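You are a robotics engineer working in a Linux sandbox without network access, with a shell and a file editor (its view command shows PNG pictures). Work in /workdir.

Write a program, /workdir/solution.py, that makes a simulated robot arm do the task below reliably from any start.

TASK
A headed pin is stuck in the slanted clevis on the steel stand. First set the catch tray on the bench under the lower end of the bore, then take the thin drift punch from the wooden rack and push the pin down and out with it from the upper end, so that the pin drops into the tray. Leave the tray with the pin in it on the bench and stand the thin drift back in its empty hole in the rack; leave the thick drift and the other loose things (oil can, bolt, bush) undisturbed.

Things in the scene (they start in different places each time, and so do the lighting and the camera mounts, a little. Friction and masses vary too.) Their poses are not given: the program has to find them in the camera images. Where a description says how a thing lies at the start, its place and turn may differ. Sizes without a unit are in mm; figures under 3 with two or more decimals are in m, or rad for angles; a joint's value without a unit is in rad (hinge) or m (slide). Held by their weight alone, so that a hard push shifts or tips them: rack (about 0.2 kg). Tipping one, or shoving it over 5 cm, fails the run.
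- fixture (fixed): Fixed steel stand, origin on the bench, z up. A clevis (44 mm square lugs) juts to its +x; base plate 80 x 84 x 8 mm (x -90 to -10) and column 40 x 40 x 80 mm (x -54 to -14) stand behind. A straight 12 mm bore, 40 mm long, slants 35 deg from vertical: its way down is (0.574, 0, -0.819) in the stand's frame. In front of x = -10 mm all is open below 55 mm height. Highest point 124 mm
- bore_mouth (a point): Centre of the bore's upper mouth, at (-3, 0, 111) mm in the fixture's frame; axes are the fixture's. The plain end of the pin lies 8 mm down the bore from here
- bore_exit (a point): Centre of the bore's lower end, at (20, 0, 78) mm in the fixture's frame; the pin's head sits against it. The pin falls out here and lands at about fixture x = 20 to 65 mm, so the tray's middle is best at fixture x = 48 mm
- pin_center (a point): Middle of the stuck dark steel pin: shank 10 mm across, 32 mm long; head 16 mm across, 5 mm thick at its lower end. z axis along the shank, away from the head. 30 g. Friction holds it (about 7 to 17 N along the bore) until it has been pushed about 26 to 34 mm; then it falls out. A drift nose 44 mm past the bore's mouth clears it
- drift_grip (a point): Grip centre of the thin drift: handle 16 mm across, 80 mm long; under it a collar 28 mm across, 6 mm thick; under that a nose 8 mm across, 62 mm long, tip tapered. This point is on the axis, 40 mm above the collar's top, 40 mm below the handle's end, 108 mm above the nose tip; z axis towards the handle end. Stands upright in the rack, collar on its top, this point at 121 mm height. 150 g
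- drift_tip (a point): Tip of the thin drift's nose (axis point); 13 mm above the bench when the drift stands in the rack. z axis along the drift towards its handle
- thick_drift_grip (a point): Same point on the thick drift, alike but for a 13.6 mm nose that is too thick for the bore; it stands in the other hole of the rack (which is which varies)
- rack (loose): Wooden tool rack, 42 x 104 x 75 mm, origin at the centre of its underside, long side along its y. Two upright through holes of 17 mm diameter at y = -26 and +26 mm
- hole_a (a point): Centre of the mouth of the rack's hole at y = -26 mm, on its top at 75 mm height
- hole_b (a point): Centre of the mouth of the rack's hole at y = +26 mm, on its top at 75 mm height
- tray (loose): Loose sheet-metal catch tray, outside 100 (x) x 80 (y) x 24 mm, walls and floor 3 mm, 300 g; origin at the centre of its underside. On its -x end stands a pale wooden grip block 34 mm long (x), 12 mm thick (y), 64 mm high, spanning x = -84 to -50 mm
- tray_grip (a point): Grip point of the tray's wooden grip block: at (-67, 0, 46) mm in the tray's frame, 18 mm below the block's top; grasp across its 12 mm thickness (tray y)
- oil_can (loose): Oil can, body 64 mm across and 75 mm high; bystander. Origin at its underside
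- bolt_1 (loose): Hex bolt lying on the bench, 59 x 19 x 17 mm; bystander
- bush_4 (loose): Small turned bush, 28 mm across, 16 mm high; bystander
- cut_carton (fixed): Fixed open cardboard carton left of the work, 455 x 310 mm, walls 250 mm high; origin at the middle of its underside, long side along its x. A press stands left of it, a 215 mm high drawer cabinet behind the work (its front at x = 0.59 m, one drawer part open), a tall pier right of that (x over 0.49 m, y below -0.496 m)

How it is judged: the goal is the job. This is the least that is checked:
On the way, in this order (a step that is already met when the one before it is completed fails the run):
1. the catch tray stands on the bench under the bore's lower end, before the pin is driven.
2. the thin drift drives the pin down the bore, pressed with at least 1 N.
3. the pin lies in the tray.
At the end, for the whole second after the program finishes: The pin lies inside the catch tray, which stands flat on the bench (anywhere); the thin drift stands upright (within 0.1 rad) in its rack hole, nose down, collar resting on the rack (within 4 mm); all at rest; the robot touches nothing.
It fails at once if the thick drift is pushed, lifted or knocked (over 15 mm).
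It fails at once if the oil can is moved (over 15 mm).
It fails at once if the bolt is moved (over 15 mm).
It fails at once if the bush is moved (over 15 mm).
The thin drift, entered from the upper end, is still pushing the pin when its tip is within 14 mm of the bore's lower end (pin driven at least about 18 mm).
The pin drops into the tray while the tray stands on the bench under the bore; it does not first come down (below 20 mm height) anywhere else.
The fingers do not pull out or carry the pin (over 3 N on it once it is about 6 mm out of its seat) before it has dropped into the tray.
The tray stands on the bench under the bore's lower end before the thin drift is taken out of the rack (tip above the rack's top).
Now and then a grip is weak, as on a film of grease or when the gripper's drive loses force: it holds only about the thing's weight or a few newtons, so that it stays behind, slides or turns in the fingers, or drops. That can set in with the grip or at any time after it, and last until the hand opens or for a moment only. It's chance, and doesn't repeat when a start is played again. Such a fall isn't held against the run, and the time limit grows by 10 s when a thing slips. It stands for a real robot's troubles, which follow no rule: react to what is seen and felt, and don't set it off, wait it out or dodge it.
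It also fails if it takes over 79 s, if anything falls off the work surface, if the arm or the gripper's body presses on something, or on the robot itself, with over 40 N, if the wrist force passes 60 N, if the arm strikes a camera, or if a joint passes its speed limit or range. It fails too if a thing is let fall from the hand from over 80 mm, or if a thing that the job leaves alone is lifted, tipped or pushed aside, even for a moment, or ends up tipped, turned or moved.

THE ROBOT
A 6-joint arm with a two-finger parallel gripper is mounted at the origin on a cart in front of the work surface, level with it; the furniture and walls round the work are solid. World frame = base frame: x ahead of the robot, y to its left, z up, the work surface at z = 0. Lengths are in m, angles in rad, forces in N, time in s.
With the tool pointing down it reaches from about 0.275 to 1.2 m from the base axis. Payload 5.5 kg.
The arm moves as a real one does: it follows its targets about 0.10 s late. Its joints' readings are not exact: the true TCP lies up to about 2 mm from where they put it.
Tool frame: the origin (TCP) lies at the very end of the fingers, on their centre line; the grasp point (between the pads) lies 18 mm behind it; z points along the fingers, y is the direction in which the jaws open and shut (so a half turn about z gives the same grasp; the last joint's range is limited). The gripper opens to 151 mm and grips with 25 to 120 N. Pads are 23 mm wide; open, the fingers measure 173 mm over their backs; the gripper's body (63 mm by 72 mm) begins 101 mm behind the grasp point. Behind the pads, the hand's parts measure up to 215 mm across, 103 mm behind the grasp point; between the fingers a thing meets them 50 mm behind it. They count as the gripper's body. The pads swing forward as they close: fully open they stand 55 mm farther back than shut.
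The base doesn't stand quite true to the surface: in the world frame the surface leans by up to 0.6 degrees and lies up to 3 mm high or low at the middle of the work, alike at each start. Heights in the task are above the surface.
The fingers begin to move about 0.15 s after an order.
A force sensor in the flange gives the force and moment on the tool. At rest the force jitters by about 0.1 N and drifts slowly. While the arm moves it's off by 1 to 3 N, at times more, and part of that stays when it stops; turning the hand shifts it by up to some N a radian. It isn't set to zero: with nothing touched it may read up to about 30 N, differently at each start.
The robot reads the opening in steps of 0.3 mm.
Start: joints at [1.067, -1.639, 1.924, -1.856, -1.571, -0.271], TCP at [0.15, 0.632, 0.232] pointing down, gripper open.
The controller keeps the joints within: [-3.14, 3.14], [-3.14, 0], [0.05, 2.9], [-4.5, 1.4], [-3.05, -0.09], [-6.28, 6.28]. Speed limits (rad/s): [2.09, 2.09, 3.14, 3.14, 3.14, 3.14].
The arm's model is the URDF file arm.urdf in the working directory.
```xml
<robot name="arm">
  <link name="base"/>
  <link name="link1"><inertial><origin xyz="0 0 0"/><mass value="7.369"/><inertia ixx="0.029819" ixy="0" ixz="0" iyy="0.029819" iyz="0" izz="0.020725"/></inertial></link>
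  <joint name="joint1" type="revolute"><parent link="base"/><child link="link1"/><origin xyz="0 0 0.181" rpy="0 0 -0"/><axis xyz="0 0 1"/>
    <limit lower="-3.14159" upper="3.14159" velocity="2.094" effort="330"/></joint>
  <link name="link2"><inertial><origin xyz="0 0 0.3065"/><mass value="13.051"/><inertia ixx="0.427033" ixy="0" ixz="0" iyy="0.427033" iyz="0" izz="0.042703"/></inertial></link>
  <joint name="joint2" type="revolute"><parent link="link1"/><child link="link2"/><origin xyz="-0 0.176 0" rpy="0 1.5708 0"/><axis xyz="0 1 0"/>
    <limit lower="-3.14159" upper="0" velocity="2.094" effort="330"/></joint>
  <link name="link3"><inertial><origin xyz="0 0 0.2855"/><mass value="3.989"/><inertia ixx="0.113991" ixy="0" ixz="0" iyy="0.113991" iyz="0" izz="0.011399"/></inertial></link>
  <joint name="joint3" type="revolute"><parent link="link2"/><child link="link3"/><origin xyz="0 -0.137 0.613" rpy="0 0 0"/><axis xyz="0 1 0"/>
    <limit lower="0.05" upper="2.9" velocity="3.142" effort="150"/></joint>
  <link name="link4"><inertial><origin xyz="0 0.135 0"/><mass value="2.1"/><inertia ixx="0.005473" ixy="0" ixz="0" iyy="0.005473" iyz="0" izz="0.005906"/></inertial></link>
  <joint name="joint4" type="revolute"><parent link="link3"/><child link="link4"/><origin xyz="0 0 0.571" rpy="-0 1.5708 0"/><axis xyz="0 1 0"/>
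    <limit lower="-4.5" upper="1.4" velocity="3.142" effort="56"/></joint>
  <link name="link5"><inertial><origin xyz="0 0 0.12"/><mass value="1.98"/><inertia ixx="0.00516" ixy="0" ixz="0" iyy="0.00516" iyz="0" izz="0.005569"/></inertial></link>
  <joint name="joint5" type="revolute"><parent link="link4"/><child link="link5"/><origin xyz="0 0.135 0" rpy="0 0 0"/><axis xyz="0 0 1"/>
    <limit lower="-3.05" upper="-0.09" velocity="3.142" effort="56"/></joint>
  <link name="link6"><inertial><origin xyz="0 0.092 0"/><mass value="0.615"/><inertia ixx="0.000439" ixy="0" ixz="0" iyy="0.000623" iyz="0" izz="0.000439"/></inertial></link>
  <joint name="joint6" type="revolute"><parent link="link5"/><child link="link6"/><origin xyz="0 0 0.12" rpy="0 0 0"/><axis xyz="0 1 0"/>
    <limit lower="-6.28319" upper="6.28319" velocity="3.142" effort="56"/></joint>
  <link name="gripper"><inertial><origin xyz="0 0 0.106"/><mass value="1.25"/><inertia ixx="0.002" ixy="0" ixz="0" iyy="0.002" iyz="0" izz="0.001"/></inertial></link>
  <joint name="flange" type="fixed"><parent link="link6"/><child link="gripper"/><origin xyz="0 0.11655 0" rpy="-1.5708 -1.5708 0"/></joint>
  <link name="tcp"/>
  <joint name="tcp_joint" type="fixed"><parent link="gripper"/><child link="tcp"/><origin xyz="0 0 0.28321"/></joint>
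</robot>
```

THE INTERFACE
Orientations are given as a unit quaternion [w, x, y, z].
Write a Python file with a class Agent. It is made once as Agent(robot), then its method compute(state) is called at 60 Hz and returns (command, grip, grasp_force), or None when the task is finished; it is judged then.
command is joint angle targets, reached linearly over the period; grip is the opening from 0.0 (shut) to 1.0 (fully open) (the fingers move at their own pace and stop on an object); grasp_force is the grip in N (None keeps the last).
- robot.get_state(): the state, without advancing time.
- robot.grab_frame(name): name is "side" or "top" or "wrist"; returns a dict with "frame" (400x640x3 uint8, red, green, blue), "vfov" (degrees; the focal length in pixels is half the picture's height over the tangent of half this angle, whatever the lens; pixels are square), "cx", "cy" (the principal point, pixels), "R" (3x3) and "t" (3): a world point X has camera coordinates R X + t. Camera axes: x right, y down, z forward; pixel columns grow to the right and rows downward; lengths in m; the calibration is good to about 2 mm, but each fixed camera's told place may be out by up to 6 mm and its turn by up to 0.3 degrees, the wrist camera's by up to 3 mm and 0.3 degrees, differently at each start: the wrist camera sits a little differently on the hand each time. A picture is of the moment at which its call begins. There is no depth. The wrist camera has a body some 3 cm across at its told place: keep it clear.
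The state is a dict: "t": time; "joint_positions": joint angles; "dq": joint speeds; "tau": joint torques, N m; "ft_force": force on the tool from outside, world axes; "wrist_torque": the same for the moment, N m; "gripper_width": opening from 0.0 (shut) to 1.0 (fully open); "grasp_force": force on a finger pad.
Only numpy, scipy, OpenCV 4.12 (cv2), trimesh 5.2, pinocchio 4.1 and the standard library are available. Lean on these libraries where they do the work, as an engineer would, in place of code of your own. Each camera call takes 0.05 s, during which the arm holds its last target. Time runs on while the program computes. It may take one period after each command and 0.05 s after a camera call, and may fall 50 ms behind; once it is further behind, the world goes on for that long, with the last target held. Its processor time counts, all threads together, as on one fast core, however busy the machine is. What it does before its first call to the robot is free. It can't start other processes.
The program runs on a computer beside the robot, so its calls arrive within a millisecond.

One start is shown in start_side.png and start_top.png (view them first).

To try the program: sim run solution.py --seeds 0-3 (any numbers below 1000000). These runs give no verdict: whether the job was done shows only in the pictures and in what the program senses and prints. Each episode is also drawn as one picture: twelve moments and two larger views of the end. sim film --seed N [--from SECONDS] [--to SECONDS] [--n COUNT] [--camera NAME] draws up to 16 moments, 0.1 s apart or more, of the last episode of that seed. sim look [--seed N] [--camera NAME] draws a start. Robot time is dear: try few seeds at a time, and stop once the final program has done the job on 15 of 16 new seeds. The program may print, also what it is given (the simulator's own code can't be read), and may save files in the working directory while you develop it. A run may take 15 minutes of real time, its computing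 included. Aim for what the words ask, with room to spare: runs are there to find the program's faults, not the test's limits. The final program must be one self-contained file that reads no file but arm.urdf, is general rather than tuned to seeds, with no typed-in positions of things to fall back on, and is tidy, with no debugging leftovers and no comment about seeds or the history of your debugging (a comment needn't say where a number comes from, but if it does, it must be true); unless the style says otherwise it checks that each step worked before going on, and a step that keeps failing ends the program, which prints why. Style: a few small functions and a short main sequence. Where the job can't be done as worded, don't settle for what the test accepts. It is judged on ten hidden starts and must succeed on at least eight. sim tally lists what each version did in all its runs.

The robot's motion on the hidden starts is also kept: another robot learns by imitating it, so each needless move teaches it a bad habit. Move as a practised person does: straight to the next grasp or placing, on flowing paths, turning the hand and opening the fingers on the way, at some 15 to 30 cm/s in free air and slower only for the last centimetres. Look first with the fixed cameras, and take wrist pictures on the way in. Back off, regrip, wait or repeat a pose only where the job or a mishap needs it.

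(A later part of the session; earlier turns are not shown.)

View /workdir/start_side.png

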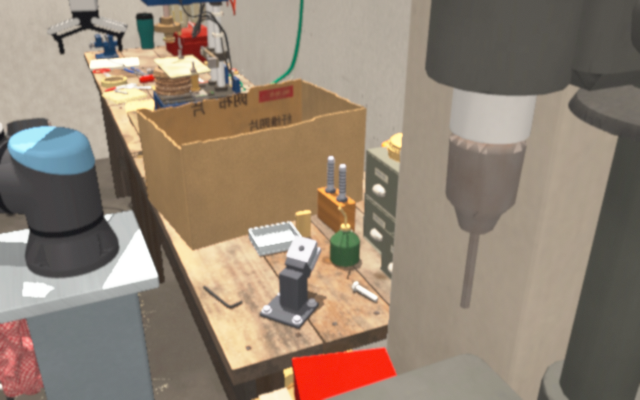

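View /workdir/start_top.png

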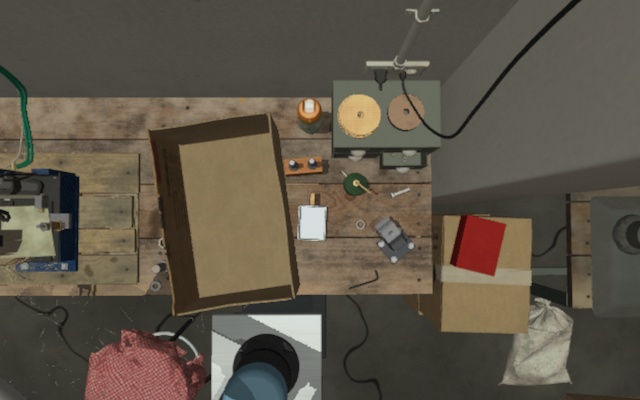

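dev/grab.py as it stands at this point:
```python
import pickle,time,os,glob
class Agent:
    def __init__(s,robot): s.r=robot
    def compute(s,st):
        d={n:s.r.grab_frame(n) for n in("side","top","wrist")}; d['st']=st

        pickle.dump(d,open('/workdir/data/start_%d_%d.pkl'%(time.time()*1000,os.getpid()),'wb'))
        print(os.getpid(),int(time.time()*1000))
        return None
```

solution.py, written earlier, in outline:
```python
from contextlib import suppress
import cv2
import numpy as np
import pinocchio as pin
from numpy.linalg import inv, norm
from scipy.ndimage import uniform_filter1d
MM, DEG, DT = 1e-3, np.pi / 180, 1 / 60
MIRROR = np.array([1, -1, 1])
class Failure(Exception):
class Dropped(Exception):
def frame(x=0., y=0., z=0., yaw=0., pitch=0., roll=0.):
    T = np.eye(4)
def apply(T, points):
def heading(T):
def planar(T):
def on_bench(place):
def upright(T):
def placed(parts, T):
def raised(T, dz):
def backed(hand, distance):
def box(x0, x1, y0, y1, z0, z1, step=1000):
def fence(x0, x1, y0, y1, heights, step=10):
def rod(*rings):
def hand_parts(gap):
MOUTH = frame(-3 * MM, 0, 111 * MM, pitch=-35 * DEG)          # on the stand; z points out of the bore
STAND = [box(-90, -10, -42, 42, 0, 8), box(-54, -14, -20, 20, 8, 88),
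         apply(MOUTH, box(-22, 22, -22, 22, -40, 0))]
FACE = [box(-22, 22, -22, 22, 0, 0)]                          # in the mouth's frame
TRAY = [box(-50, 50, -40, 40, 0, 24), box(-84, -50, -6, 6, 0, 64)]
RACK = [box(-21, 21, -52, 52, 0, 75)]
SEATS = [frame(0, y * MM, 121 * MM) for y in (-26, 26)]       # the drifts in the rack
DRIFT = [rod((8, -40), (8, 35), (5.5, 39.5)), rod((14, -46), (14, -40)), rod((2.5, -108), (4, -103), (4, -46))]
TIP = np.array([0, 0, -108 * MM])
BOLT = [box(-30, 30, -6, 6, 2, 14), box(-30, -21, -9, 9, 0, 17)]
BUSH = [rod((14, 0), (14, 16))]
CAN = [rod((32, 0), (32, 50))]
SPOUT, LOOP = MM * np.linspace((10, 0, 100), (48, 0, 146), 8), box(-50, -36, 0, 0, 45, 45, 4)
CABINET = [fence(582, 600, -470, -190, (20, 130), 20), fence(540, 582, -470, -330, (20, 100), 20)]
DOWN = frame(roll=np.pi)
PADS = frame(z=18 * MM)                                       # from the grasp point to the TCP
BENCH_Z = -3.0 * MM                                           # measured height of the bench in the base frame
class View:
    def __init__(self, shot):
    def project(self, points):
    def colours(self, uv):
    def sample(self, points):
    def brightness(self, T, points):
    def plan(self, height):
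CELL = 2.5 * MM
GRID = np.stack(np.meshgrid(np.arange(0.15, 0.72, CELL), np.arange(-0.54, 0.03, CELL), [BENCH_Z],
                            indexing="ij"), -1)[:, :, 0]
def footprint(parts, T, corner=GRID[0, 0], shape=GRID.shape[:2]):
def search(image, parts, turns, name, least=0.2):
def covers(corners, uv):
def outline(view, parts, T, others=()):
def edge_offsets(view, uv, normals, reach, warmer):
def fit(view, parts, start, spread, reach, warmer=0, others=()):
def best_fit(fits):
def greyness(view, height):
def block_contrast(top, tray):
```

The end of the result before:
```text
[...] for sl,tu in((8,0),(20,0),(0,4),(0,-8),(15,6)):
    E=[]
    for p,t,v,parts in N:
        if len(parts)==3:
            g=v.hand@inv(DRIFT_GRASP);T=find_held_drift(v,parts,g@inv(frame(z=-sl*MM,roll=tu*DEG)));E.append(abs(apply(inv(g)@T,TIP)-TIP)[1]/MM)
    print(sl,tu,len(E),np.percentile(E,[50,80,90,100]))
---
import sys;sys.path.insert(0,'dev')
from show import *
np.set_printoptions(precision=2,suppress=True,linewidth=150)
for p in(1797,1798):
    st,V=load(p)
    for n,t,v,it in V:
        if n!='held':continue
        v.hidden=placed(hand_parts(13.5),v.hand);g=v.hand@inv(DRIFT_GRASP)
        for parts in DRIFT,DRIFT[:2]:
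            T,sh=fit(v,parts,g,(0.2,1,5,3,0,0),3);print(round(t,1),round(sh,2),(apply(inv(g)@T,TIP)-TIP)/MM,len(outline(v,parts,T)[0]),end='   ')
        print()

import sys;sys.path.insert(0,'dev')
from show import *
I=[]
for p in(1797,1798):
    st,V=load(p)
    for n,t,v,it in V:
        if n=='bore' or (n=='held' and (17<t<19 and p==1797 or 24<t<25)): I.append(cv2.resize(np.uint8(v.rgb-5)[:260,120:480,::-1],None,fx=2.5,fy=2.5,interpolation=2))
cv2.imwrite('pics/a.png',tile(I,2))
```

```bash
cd /workdir && rm -f data/start_*; sim run dev/grab.py --seeds 306 >/dev/null; mv data/start_*.pkl data/s306.pkl; cat dev/show.py; cat > dev/u1.py <<'E'
import sys,pickle;sys.path.insert(0,'.')
from solution import *
np.set_printoptions(precision=1,suppress=True,linewidth=170)
s=int(sys.argv[1])
d=pickle.load(open(f'data/s{s}.pkl','rb'));top=View(d['top'])
rack,tray,stand=find_main_things(top);pts=find_obstacles(top,rack,tray,stand)
for n,T in(('rack',rack),('tray',tray),('stand',stand)): print(n,planar(T)*[1e3,1e3,1/DEG],planar(inv(stand)@T)*[1e3,1e3,1/DEG])
im=cv2.resize(d['top']['frame'][130:290,280:440,::-1],None,fx=5,fy=5,interpolation=2)
for u in top.project(pts): cv2.circle(im,tuple(np.int32((u-[280,130]+.5)*5)),1,(0,0,255),-1)
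P=np.zeros((800,800,3),np.uint8)+255
def px(p): return np.int32(np.c_[400-p[:,1]*2000,500-p[:,0]*2000])
for p in px(apply(inv(stand),pts)): cv2.circle(P,tuple(p),2,(0,0,0),-1)
for T,c in((inv(stand)@tray,(255,0,0)),(frame(48*MM,yaw=np.pi),(0,160,0))):
  for part in TRAY: cv2.polylines(P,[cv2.convexHull(px(apply(T,part)))],True,c)
cv2.line(P,*map(tuple,px(MM*np.array([[20,0,0],[65,0,0]]))),(0,0,255),3)
cv2.imwrite('pics/a.png',np.hstack([im,P]))
E
python3 dev/u1.py 306
```

View /workdir/pics/a.png

```text
import sys,pickle;sys.path.insert(0,'/workdir')
from solution import *
import pinocchio as pin
def load(p):
    L=pickle.load(open(f'/workdir/data/log_{p}.pkl','rb'));V=[]
    for n,t,d,items in L['views']:
        v=View.__new__(View);v.__dict__=dict(d);v.rgb=d['rgb'].astype('f4')+5;V.append((n,t,v,items))
    return L['st'],V
def draw(v,items,title='',S=480):
    uv=np.vstack([v.project(apply(T,np.vstack(p))) for p,T in items]);uv=np.clip(uv,0,[640,400]);c=(uv.min(0)+uv.max(0))/2;h=np.ptp(uv,axis=0).max()/2+10;s=S/2/h
    A=np.array([[s,0,S/2-s*c[0]],[0,s,S/2-s*c[1]]]);im=cv2.warpAffine(np.uint8(255*((v.rgb-5)/255)**.75),A,(S,S),flags=2)
    for p,T in items:
        for u in v.project(apply(T,outline(v,p,T)[0]))@A[:,:2].T+A[:,2]: cv2.circle(im,tuple(np.int32(u.round())),1,(255,0,255),-1)
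    cv2.putText(im,title,(3,16),0,.55,(0,255,0),2);return im[...,::-1]
def tile(I,n=4):
    I=I+[I[0]*0]*(-len(I)%n);return np.vstack([np.hstack(I[i:i+n]) for i in range(0,len(I),n)])
def plot(st,t0,t1,W=1900,H=220):
    M=pin.buildModelFromUrdf('/workdir/arm.urdf');D=M.createData()
    st=[s for s in st if t0<=s['t']<=t1];t=np.array([s['t'] for s in st]);P=[]
    for s in st: pin.framesForwardKinematics(M,D,np.array(s['joint_positions']));P.append(D.oMf[M.getFrameId('tcp')].translation.copy())
    P=np.array(P);F=np.array([s['ft_force'] for s in st]);Q=np.array([s['wrist_torque'] for s in st])
    out=[]
    for n,Y in(('pos mm',(P-P[0])*1e3),('speed',norm(np.gradient(P,t,axis=0),axis=1)[:,None]),('F',F-F[0]),('M',Q-Q[0]),('gap,gf',np.array([[min(s['gripper_width']*151,60),s['grasp_force']] for s in st]))):
        im=np.full((H,W,3),255,'u1');lo,hi=Y.min(),Y.max()+1e-6;X=lambda t:60+(t-t0)/(t1-t0)*(W-70);y=lambda v:H-10-(v-lo)/(hi-lo)*(H-20)
        for v in np.linspace(lo,hi,5): cv2.line(im,(60,int(y(v))),(W,int(y(v))),(220,)*3);cv2.putText(im,'%.2f'%v,(0,int(y(v))+4),0,.4,(0,0,0))
        for k in range(int(t0)+1,int(t1)+1): cv2.line(im,(int(X(k)),0),(int(X(k)),H),(220,)*3);cv2.putText(im,str(k),(int(X(k)),H-2),0,.4,(0,0,0))
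        for k,c in zip(range(Y.shape[1]),[(0,0,255),(0,160,0),(255,0,0)]): cv2.polylines(im,[np.int32(np.c_[X(t),y(Y[:,k])])],False,c)
        cv2.putText(im,n,(70,14),0,.5,(0,0,0));out.append(im)
    return np.vstack(out)
if __name__=='__main__':
    st,V=load(sys.argv[1])
    if V: cv2.imwrite('/workdir/pics/a.png',tile([draw(v,it,'%s %.1f'%(n,t)) for n,t,v,it in V[:20]]))
    cv2.imwrite('/workdir/pics/b.png',plot(st,*(map(float,sys.argv[2:4]) if len(sys.argv)>2 else (0,st[-1]['t']))))
rack [ 510.2 -157.4  341.5] [108.8  36.8 302.8]
tray [ 363.1 -163.   183.8] [ -9.6 124.4 145.1]
stand [ 448.3 -254.1   38.7] [0. 0. 0.]
```

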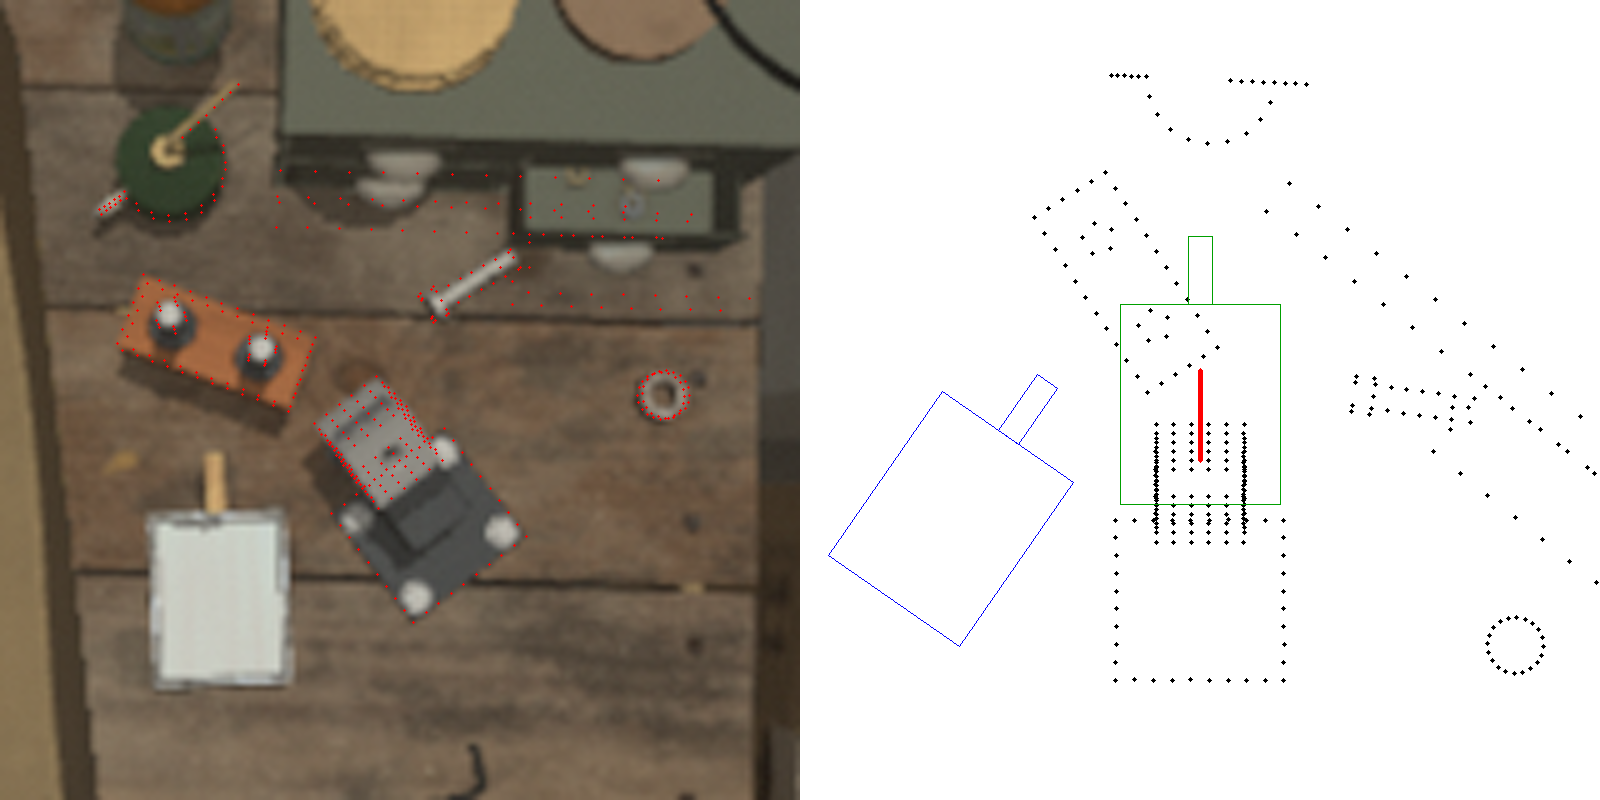

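```bash
cd /workdir && sim run solution.py --seeds 308-315
```

View /workdir/pics/film_98_305.png

```text
seed 308: ran (25.09 s, 0.26 s of it while the program computed)
  peaks (forces smoothed over 0.04 s; joint_speed as a share of its limit): {'wrist_N': 13.12, 'joint_speed': 0.49}
  printed:
    The pin lies in the tray.
    The thin drift stands in the rack.
seed 309: ran (24.73 s, 0.32 s of it while the program computed)
  peaks (forces smoothed over 0.04 s; joint_speed as a share of its limit): {'wrist_N': 12.35, 'joint_speed': 0.44}
  printed:
    The pin lies in the tray.
    The thin drift stands in the rack.
seed 310: ran (28.07 s, 0.36 s of it while the program computed)
  peaks (forces smoothed over 0.04 s; joint_speed as a share of its limit): {'wrist_N': 12.94, 'joint_speed': 0.49}
  printed:
    This drift has too little play to be the thin one; taking the other.
    The pin lies in the tray.
    The thin drift stands in the rack.
seed 311: ran (25.72 s, 0.23 s of it while the program computed)
  peaks (forces smoothed over 0.04 s; joint_speed as a share of its limit): {'wrist_N': 12.59, 'joint_speed': 0.46}
  printed:
    The drift slipped at the rack; taking it again.
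    The pin lies in the tray.
    The thin drift stands in the rack.
seed 312: ran (27.28 s, 1.37 s of it while the program computed)
  peaks (forces smoothed over 0.04 s; joint_speed as a share of its limit): {'wrist_N': 13.58, 'joint_speed': 0.45}
  printed:
    The pin lies in the tray.
    The thin drift stands in the rack.
seed 313: ran (29.82 s, 0.27 s of it while the program computed)
  peaks (forces smoothed over 0.04 s; joint_speed as a share of its limit): {'wrist_N': 11.84, 'joint_speed': 0.45}
  printed:
    The tray slipped; taking it again.
    This drift has too little play to be the thin one; taking the other.
    The pin lies in the tray.
    The thin drift stands in the rack.
seed 314: ran (1.61 s, 0.21 s of it while the program computed)
  peaks (forces smoothed over 0.04 s; joint_speed as a share of its limit): {'wrist_N': 0.03, 'joint_speed': 0.0}
  printed:
    Stopped: the tray cannot be set under the bore without shifting a thing that must be left alone.
seed 315: ran (27.37 s, 0.14 s of it while the program computed)
  peaks (forces smoothed over 0.04 s; joint_speed as a share of its limit): {'wrist_N': 14.68, 'joint_speed': 0.47}
  printed:
    This drift has too little play to be the thin one; taking the other.
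    The pin lies in the tray.
    The thin drift stands in the rack.
seed 308 drawn, picture: /workdir/pics/film_107_308.png
seed 309 drawn, picture: /workdir/pics/film_107_309.png
seed 310 drawn, picture: /workdir/pics/film_107_310.png
seed 311 drawn, picture: /workdir/pics/film_107_311.png
seed 312 drawn, picture: /workdir/pics/film_107_312.png
seed 313 drawn, picture: /workdir/pics/film_107_313.png
seed 315 drawn, picture: /workdir/pics/film_107_315.png
8 run
```

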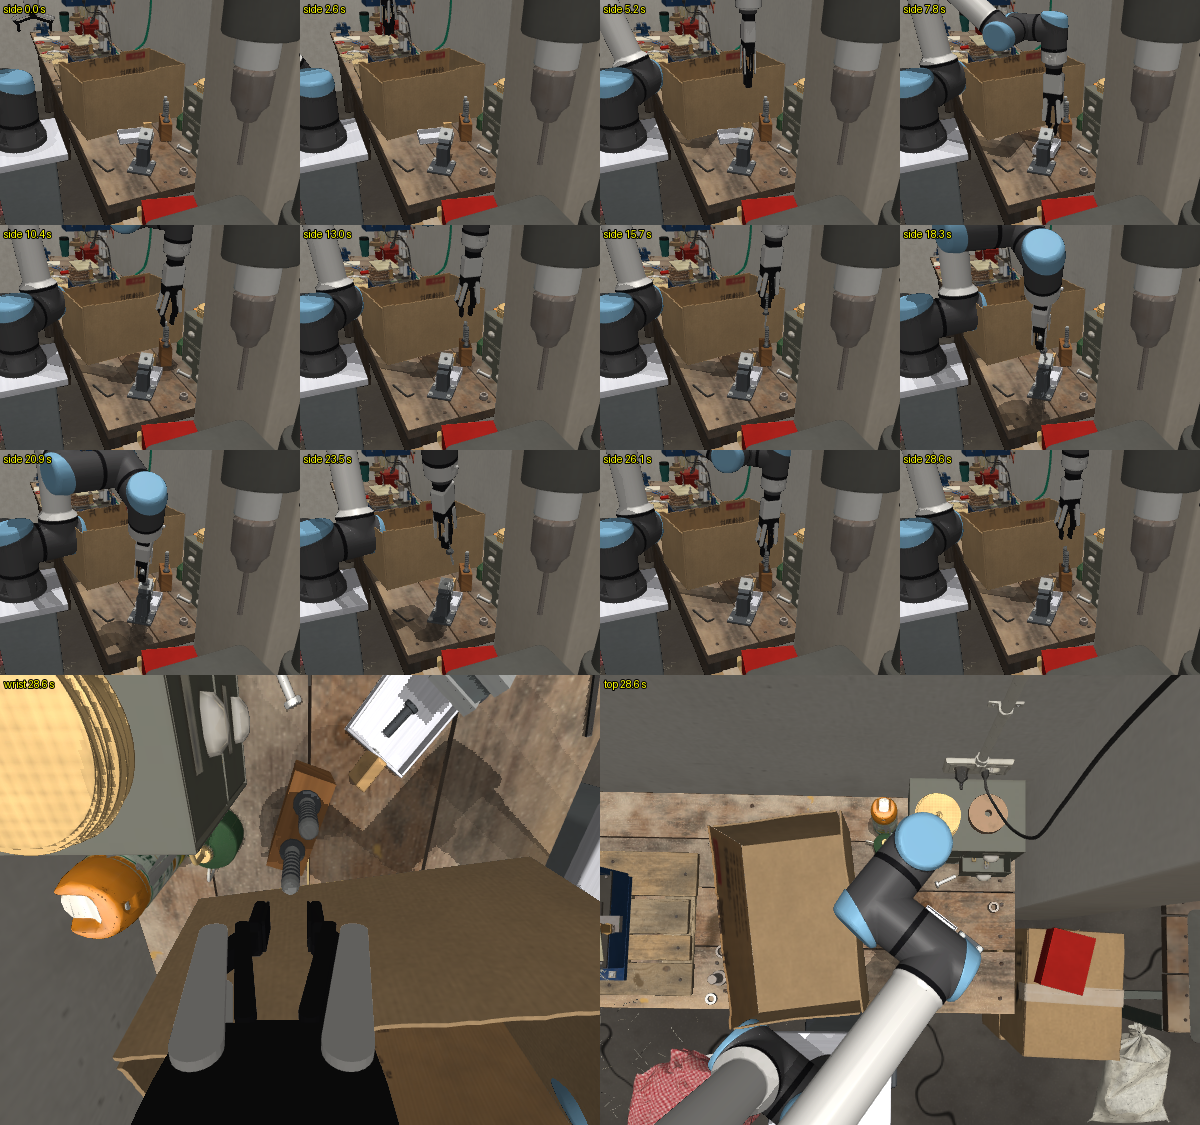

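```bash
cd /workdir && rm -f data/start_*; sim run dev/grab.py --seeds 314 >/dev/null; mv data/start_*.pkl data/s314.pkl; python3 dev/u1.py 314; cp pics/a.png pics/c.png; python3 dev/u1.py 0
```

View /workdir/pics/c.png

View /workdir/pics/a.png

```text
rack [ 561.  -119.8   23.3] [231.1   0.8 334.6]
tray [ 377.3 -165.   189.7] [ 75.8 109.1 141. ]
stand [ 409.2 -294.    48.7] [ -0.   0. 360.]
rack [ 541.  -197.9  339.5] [214.6  -1.  292.5]
tray [ 406.8 -173.1  170.1] [141.3 114.1 123. ]
stand [ 394.  -354.3   47. ] [ 0. -0.  0.]
```

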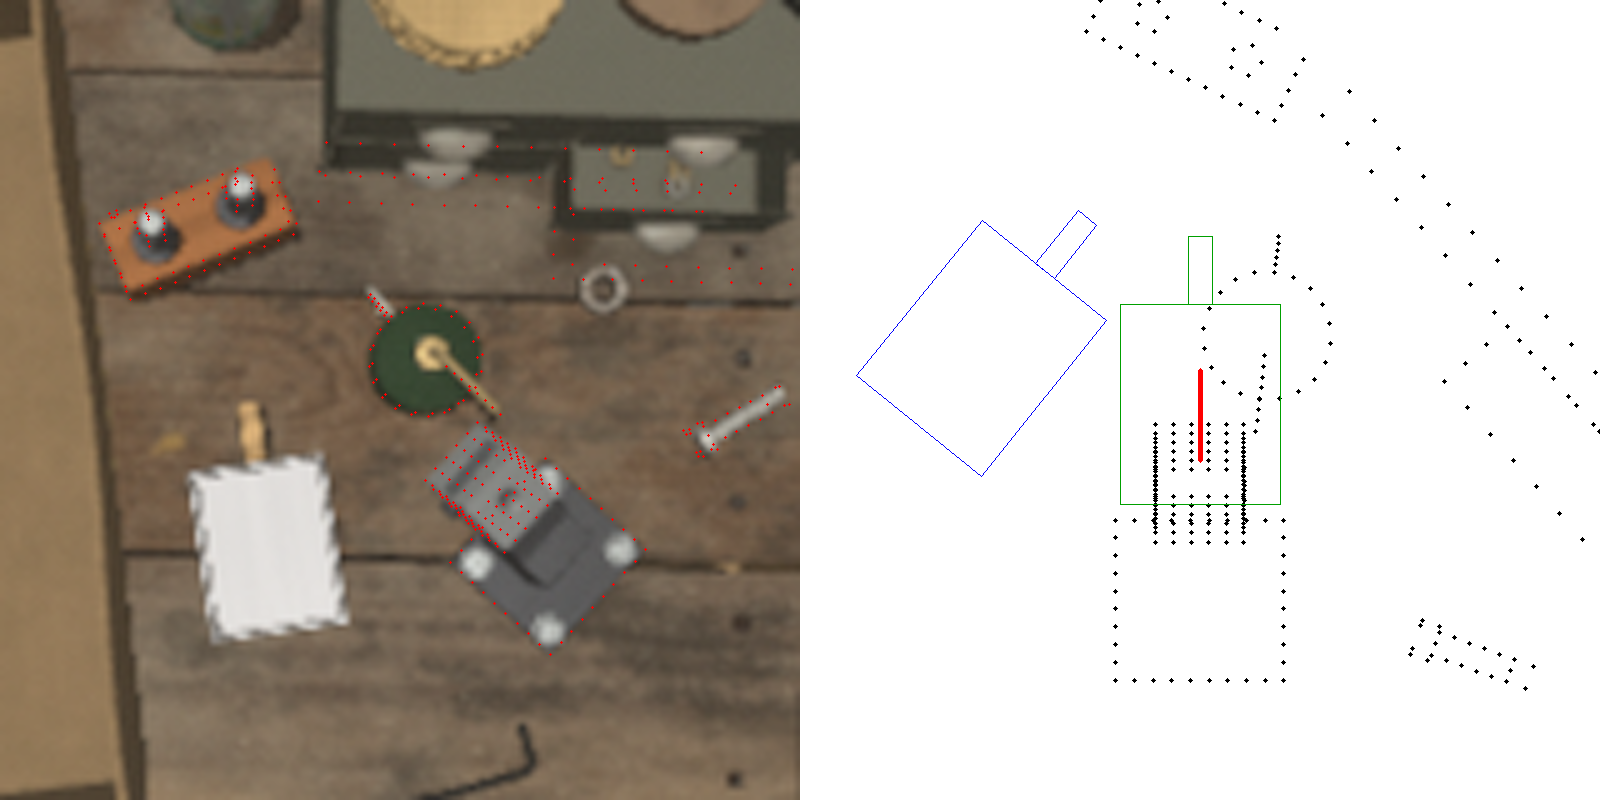

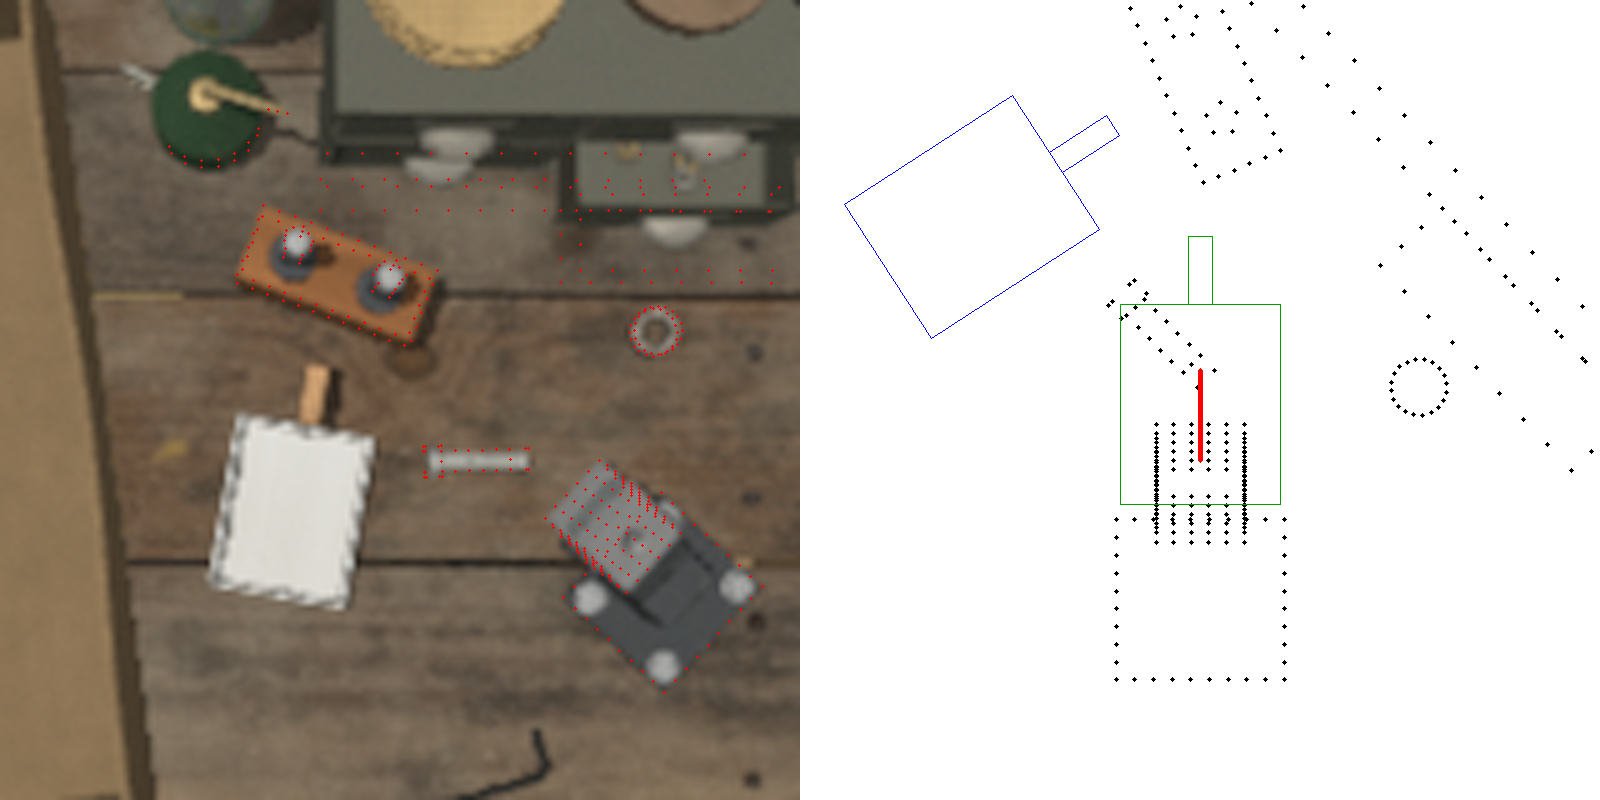

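```bash
cd /workdir && cat > dev/u2.py <<'E'
import sys,pickle;sys.path.insert(0,'.')
from solution import *
np.set_printoptions(precision=1,suppress=True,linewidth=170)
for s in (0,306,314):
    d=pickle.load(open(f'data/s{s}.pkl','rb'));top=View(d['top'])
    rack,tray,stand=find_main_things(top);pts=find_obstacles(top,rack,tray,stand)
    pts=pts[norm((pts-stand[:3,3])[:,:2],axis=1)<0.2]
    boxes=[(np.vstack([p-[0,0,.03],p]),frame()) for p in TRAY]
    for far in (65,55,45):
        best=(-1,)
        x,y=(a.ravel() for a in np.meshgrid(np.arange(0,90,2)*MM,np.arange(-64,65,2)*MM))
        for turn in np.arange(-180,180,5)*DEG:
            ends=[(e*MM-x-1j*y)*np.exp(-1j*turn) for e in(20,far)]
            m=np.min([np.minimum(47*MM-abs(p.real),37*MM-abs(p.imag)) for p in ends],0)
            k=m>max(best[0],-0.01)
            if not k.any(): continue
            g=apply(stand,np.c_[x[k],y[k],0*x[k]]);g[:,2]=heading(stand)+np.pi+turn
            mm=np.where(clearance(pts,g,boxes)>1*MM,m[k],-1)
            if mm.max()>best[0]: i=mm.argmax();best=(mm.max(),x[k][i],y[k][i],turn*MM/DEG)
        print(s,'strip 20..',far,'margin,x,y,turn',np.array(best)/MM)
E
python3 dev/u2.py; sim tally | tail -30
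```

```text
0 strip 20.. 65 margin,x,y,turn [-1000.]
0 strip 20.. 55 margin,x,y,turn [ -6.7  46.  -44.  -25. ]
0 strip 20.. 45 margin,x,y,turn [ -2.5  46.  -44.  -25. ]
306 strip 20.. 65 margin,x,y,turn [-1000.]
306 strip 20.. 55 margin,x,y,turn [-1000.]
306 strip 20.. 45 margin,x,y,turn [-1000.]
314 strip 20.. 65 margin,x,y,turn [  1.5  42.   40.  110. ]
314 strip 20.. 55 margin,x,y,turn [  4.8  36.   38.  110. ]
314 strip 20.. 45 margin,x,y,turn [  8.2  36.   38.  110. ]
versions 1-6: 52 runs
version 7, dev/try.py: 8 runs, on seeds 4-6,11-15; peak wrist force 61 N, highest fall 28 mm, largest shift of a thing to be left alone 0 mm
version 8, dev/try.py: 1 runs, on seeds 12; peak wrist force 18 N, highest fall 29 mm, largest shift of a thing to be left alone 0 mm
version 9, dev/try.py: 1 runs, on seeds 18; peak wrist force 12 N, highest fall 28 mm, largest shift of a thing to be left alone 0 mm
version 10, dev/try.py: 6 runs, on seeds 20-25; peak wrist force 28 N, highest fall 150 mm, largest shift of a thing to be left alone 4 mm
version 11, solution.py: 8 runs, on seeds 100-107; peak wrist force 39 N, highest fall 1026 mm, largest shift of a thing to be left alone 0 mm
version 12, dev/try.py: 1 runs, on seeds 107; peak wrist force 15 N, highest fall 22 mm, largest shift of a thing to be left alone 0 mm
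version 13, dev/try.py: 2 runs, on seeds 26-27; peak wrist force 22 N, highest fall 33 mm, largest shift of a thing to be left alone 0 mm
version 14, dev/try.py: 1 runs, on seeds 28; peak wrist force 13 N, highest fall 30 mm, largest shift of a thing to be left alone 0 mm
version 15, solution.py: 8 runs, on seeds 200-207; peak wrist force 29 N, highest fall 25 mm, largest shift of a thing to be left alone 1 mm
version 16, dev/try.py: 2 runs, on seeds 204,207; peak wrist force 16 N, highest fall 23 mm, largest shift of a thing to be left alone 0 mm
version 17, dev/try.py: 2 runs, on seeds 200,204; peak wrist force 15 N, highest fall 22 mm, largest shift of a thing to be left alone 1 mm
version 18, solution.py as it stands: 16 runs, on seeds 300-315; peak wrist force 15 N, highest fall 33 mm, largest shift of a thing to be left alone 0 mm
```

```bash
cd /workdir && sim run solution.py --seeds 316-322
```

```text
seed 316: ran (28.13 s, 0.42 s of it while the program computed)
  peaks (forces smoothed over 0.04 s; joint_speed as a share of its limit): {'wrist_N': 11.38, 'joint_speed': 0.49}
  printed:
    This drift has too little play to be the thin one; taking the other.
    The pin lies in the tray.
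    The thin drift stands in the rack.
seed 317: ran (27.77 s, 0.22 s of it while the program computed)
  peaks (forces smoothed over 0.04 s; joint_speed as a share of its limit): {'wrist_N': 12.45, 'joint_speed': 0.42}
  printed:
    This drift has too little play to be the thin one; taking the other.
    The pin lies in the tray.
    The thin drift stands in the rack.
seed 318: ran (24.68 s, 0.27 s of it while the program computed)
  peaks (forces smoothed over 0.04 s; joint_speed as a share of its limit): {'wrist_N': 15.39, 'joint_speed': 0.46}
  printed:
    The pin lies in the tray.
    The thin drift stands in the rack.
seed 319: ran (28.69 s, 0.26 s of it while the program computed)
  peaks (forces smoothed over 0.04 s; joint_speed as a share of its limit): {'wrist_N': 12.96, 'joint_speed': 0.46}
  printed:
    This drift has too little play to be the thin one; taking the other.
    The pin lies in the tray.
    The thin drift stands in the rack.
seed 320: ran (26.45 s, 0.52 s of it while the program computed)
  peaks (forces smoothed over 0.04 s; joint_speed as a share of its limit): {'wrist_N': 16.7, 'joint_speed': 0.49}
  printed:
    The drift slipped in the bore; taking it again.
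    The pin lies in the tray.
    The thin drift stands in the rack.
seed 321: ran (27.67 s, 0.22 s of it while the program computed)
  peaks (forces smoothed over 0.04 s; joint_speed as a share of its limit): {'wrist_N': 10.31, 'joint_speed': 0.45}
  printed:
    The drift slipped at the rack; taking it again.
    The pin lies in the tray.
    The thin drift stands in the rack.
seed 322: ran (25.4 s, 0.28 s of it while the program computed)
  peaks (forces smoothed over 0.04 s; joint_speed as a share of its limit): {'wrist_N': 12.27, 'joint_speed': 0.48}
  printed:
    The pin lies in the tray.
    The thin drift stands in the rack.
seed 316 drawn, picture: /workdir/pics/film_115_316.png
seed 317 drawn, picture: /workdir/pics/film_115_317.png
seed 318 drawn, picture: /workdir/pics/film_115_318.png
seed 319 drawn, picture: /workdir/pics/film_115_319.png
seed 320 drawn, picture: /workdir/pics/film_115_320.png
seed 321 drawn, picture: /workdir/pics/film_115_321.png
seed 322 drawn, picture: /workdir/pics/film_115_322.png
7 run
```

```bash
cd /workdir && sim tally | tail -1; python3 - <<'E'
import cv2,glob,numpy as np
I=[]
for s in range(300,323):
    f=[g for g in glob.glob(f'pics/film_*_{s}.png') if g.split('_')[1] in('98','107','115')]
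    if not f: continue
    im=cv2.imread(f[0])[675:975,150:550].copy();cv2.putText(im,str(s),(4,24),0,.8,(0,255,0),2);I.append(im)
I+=[I[0]*0]*(-len(I)%5)
cv2.imwrite('pics/a.png',np.vstack([np.hstack(I[i:i+5]) for i in range(0,len(I),5)]))
E
```

View /workdir/pics/a.png

```text
version 18, solution.py as it stands: 23 runs, on seeds 300-322; peak wrist force 17 N, highest fall 33 mm, largest shift of a thing to be left alone 0 mm
```

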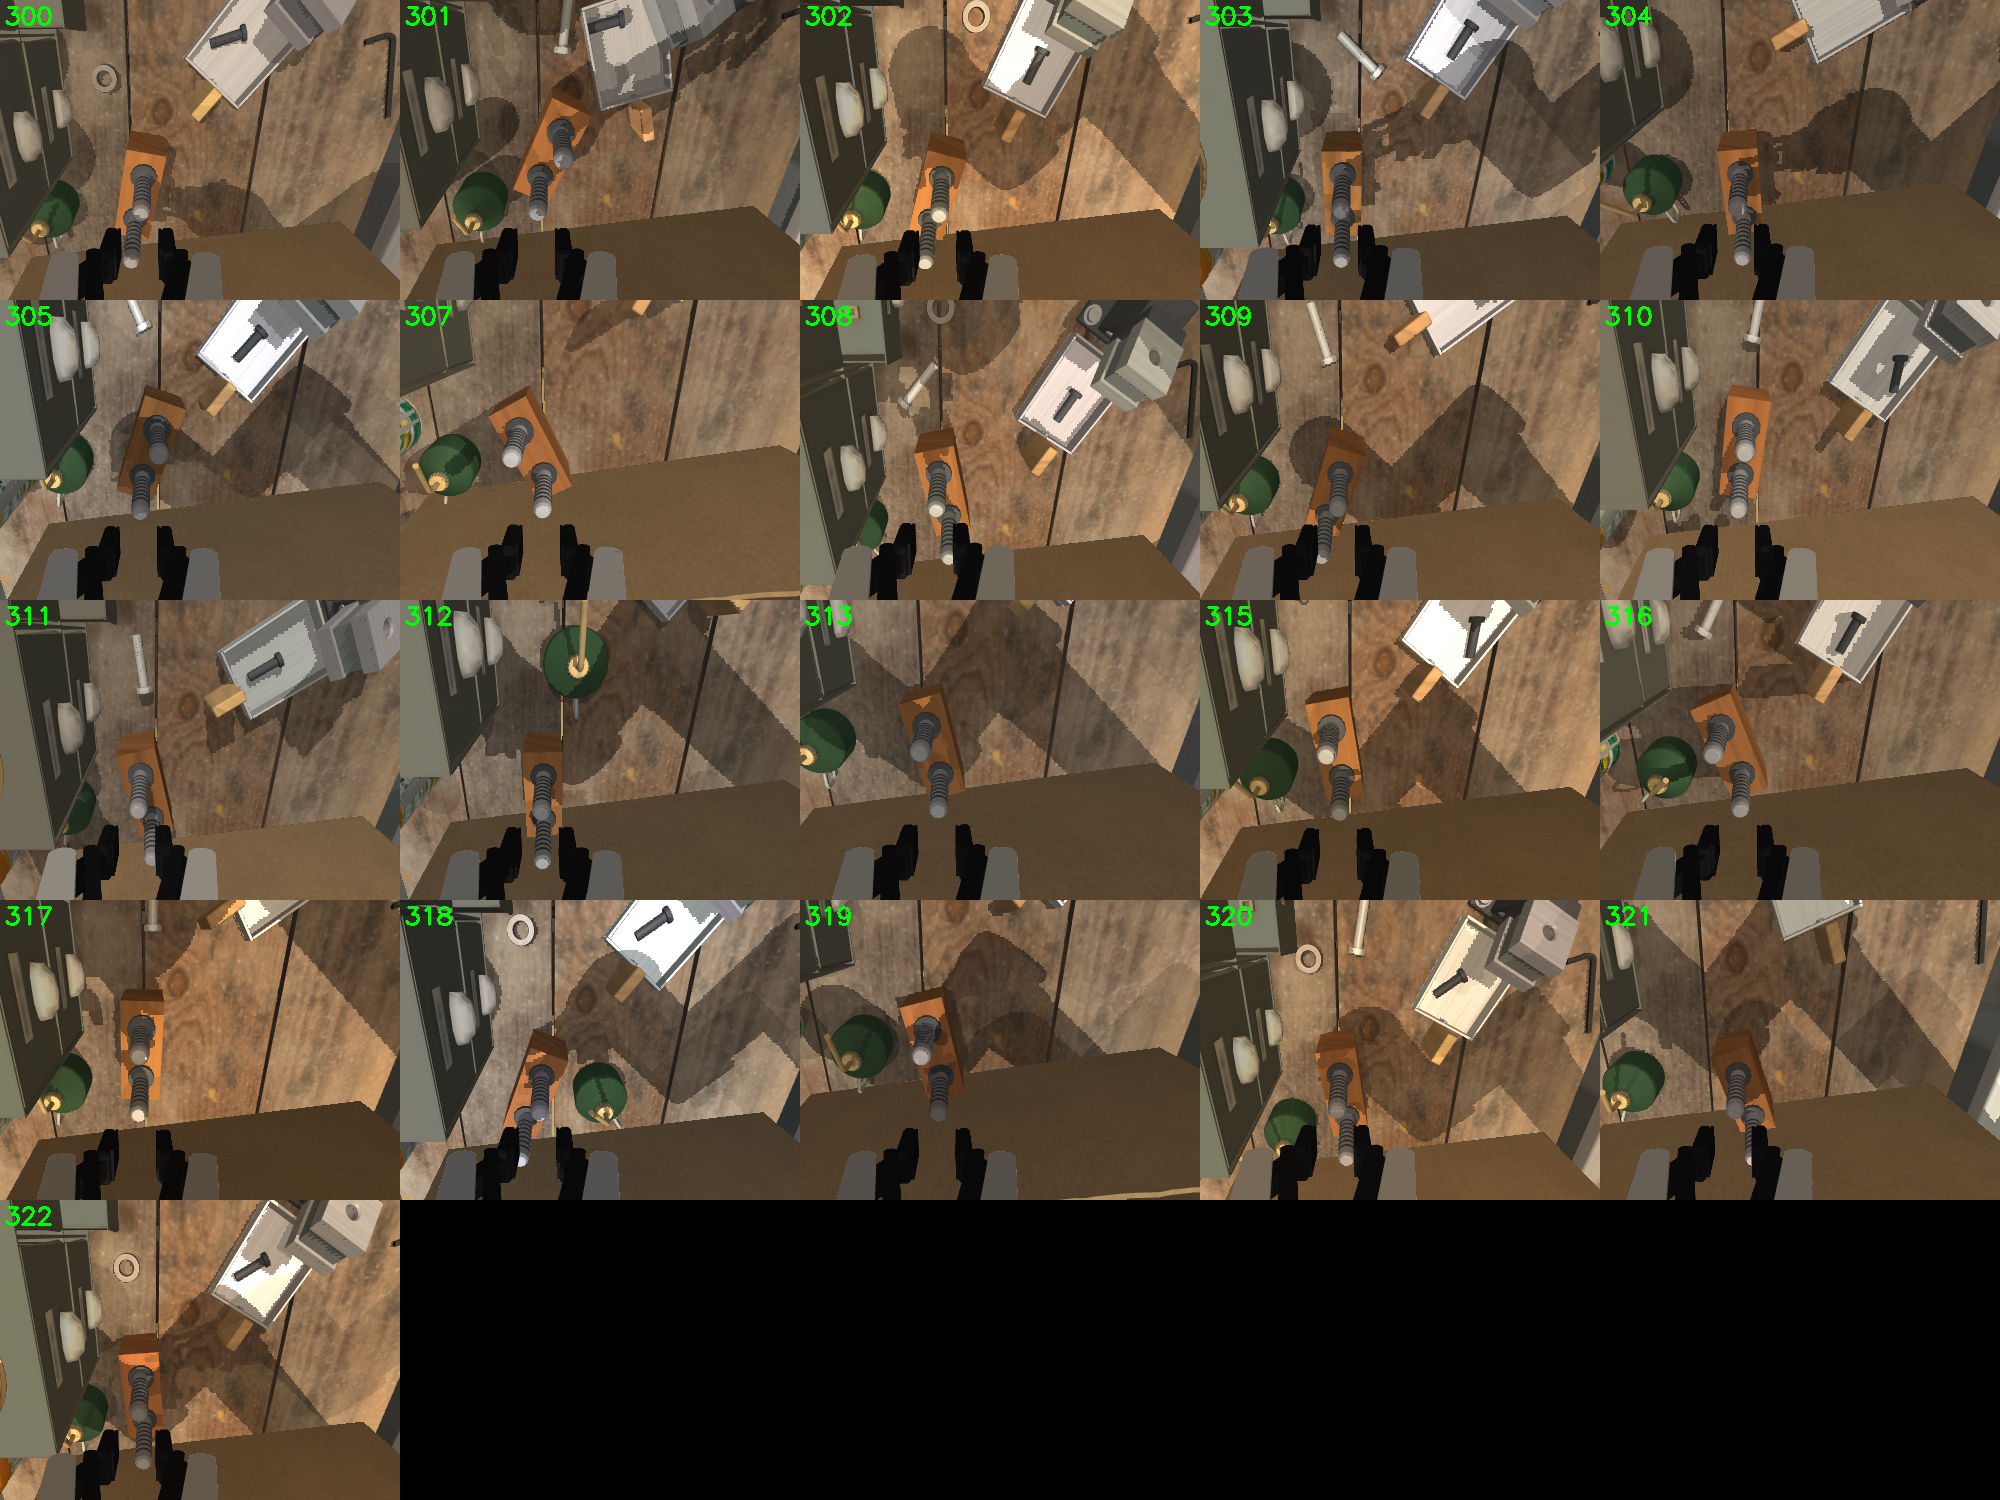

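```bash
cd /workdir && python3 - <<'E'
import cv2,glob,numpy as np
I=[]
for s in (304,307,309,312,313,317,319,321):
    f=[g for g in glob.glob(f'pics/film_*_{s}.png') if g.split('_')[1] in('98','107','115')]
    im=cv2.resize(cv2.imread(f[0])[860:1020,880:1040],None,fx=3,fy=3,interpolation=2);cv2.putText(im,str(s),(4,24),0,.8,(0,255,0),2);I.append(im)
cv2.imwrite('pics/a.png',np.vstack([np.hstack(I[i:i+4]) for i in range(0,len(I),4)]))
E
```

View /workdir/pics/a.png

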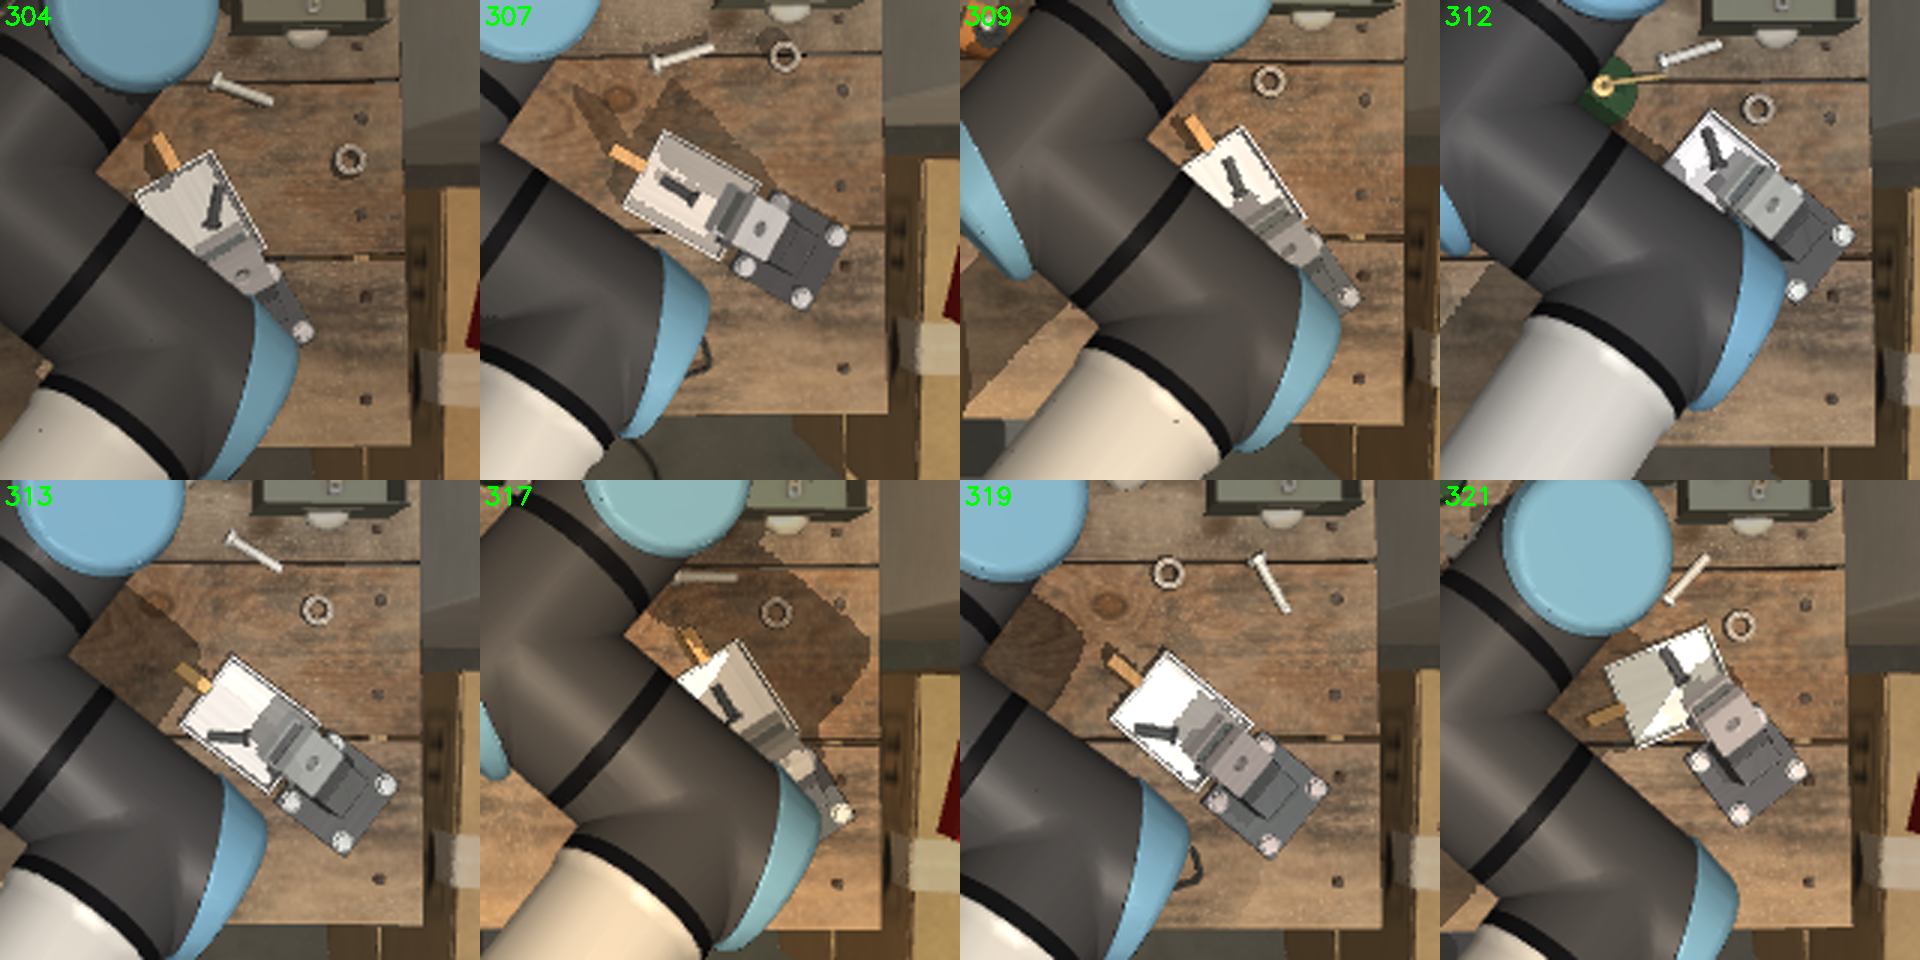

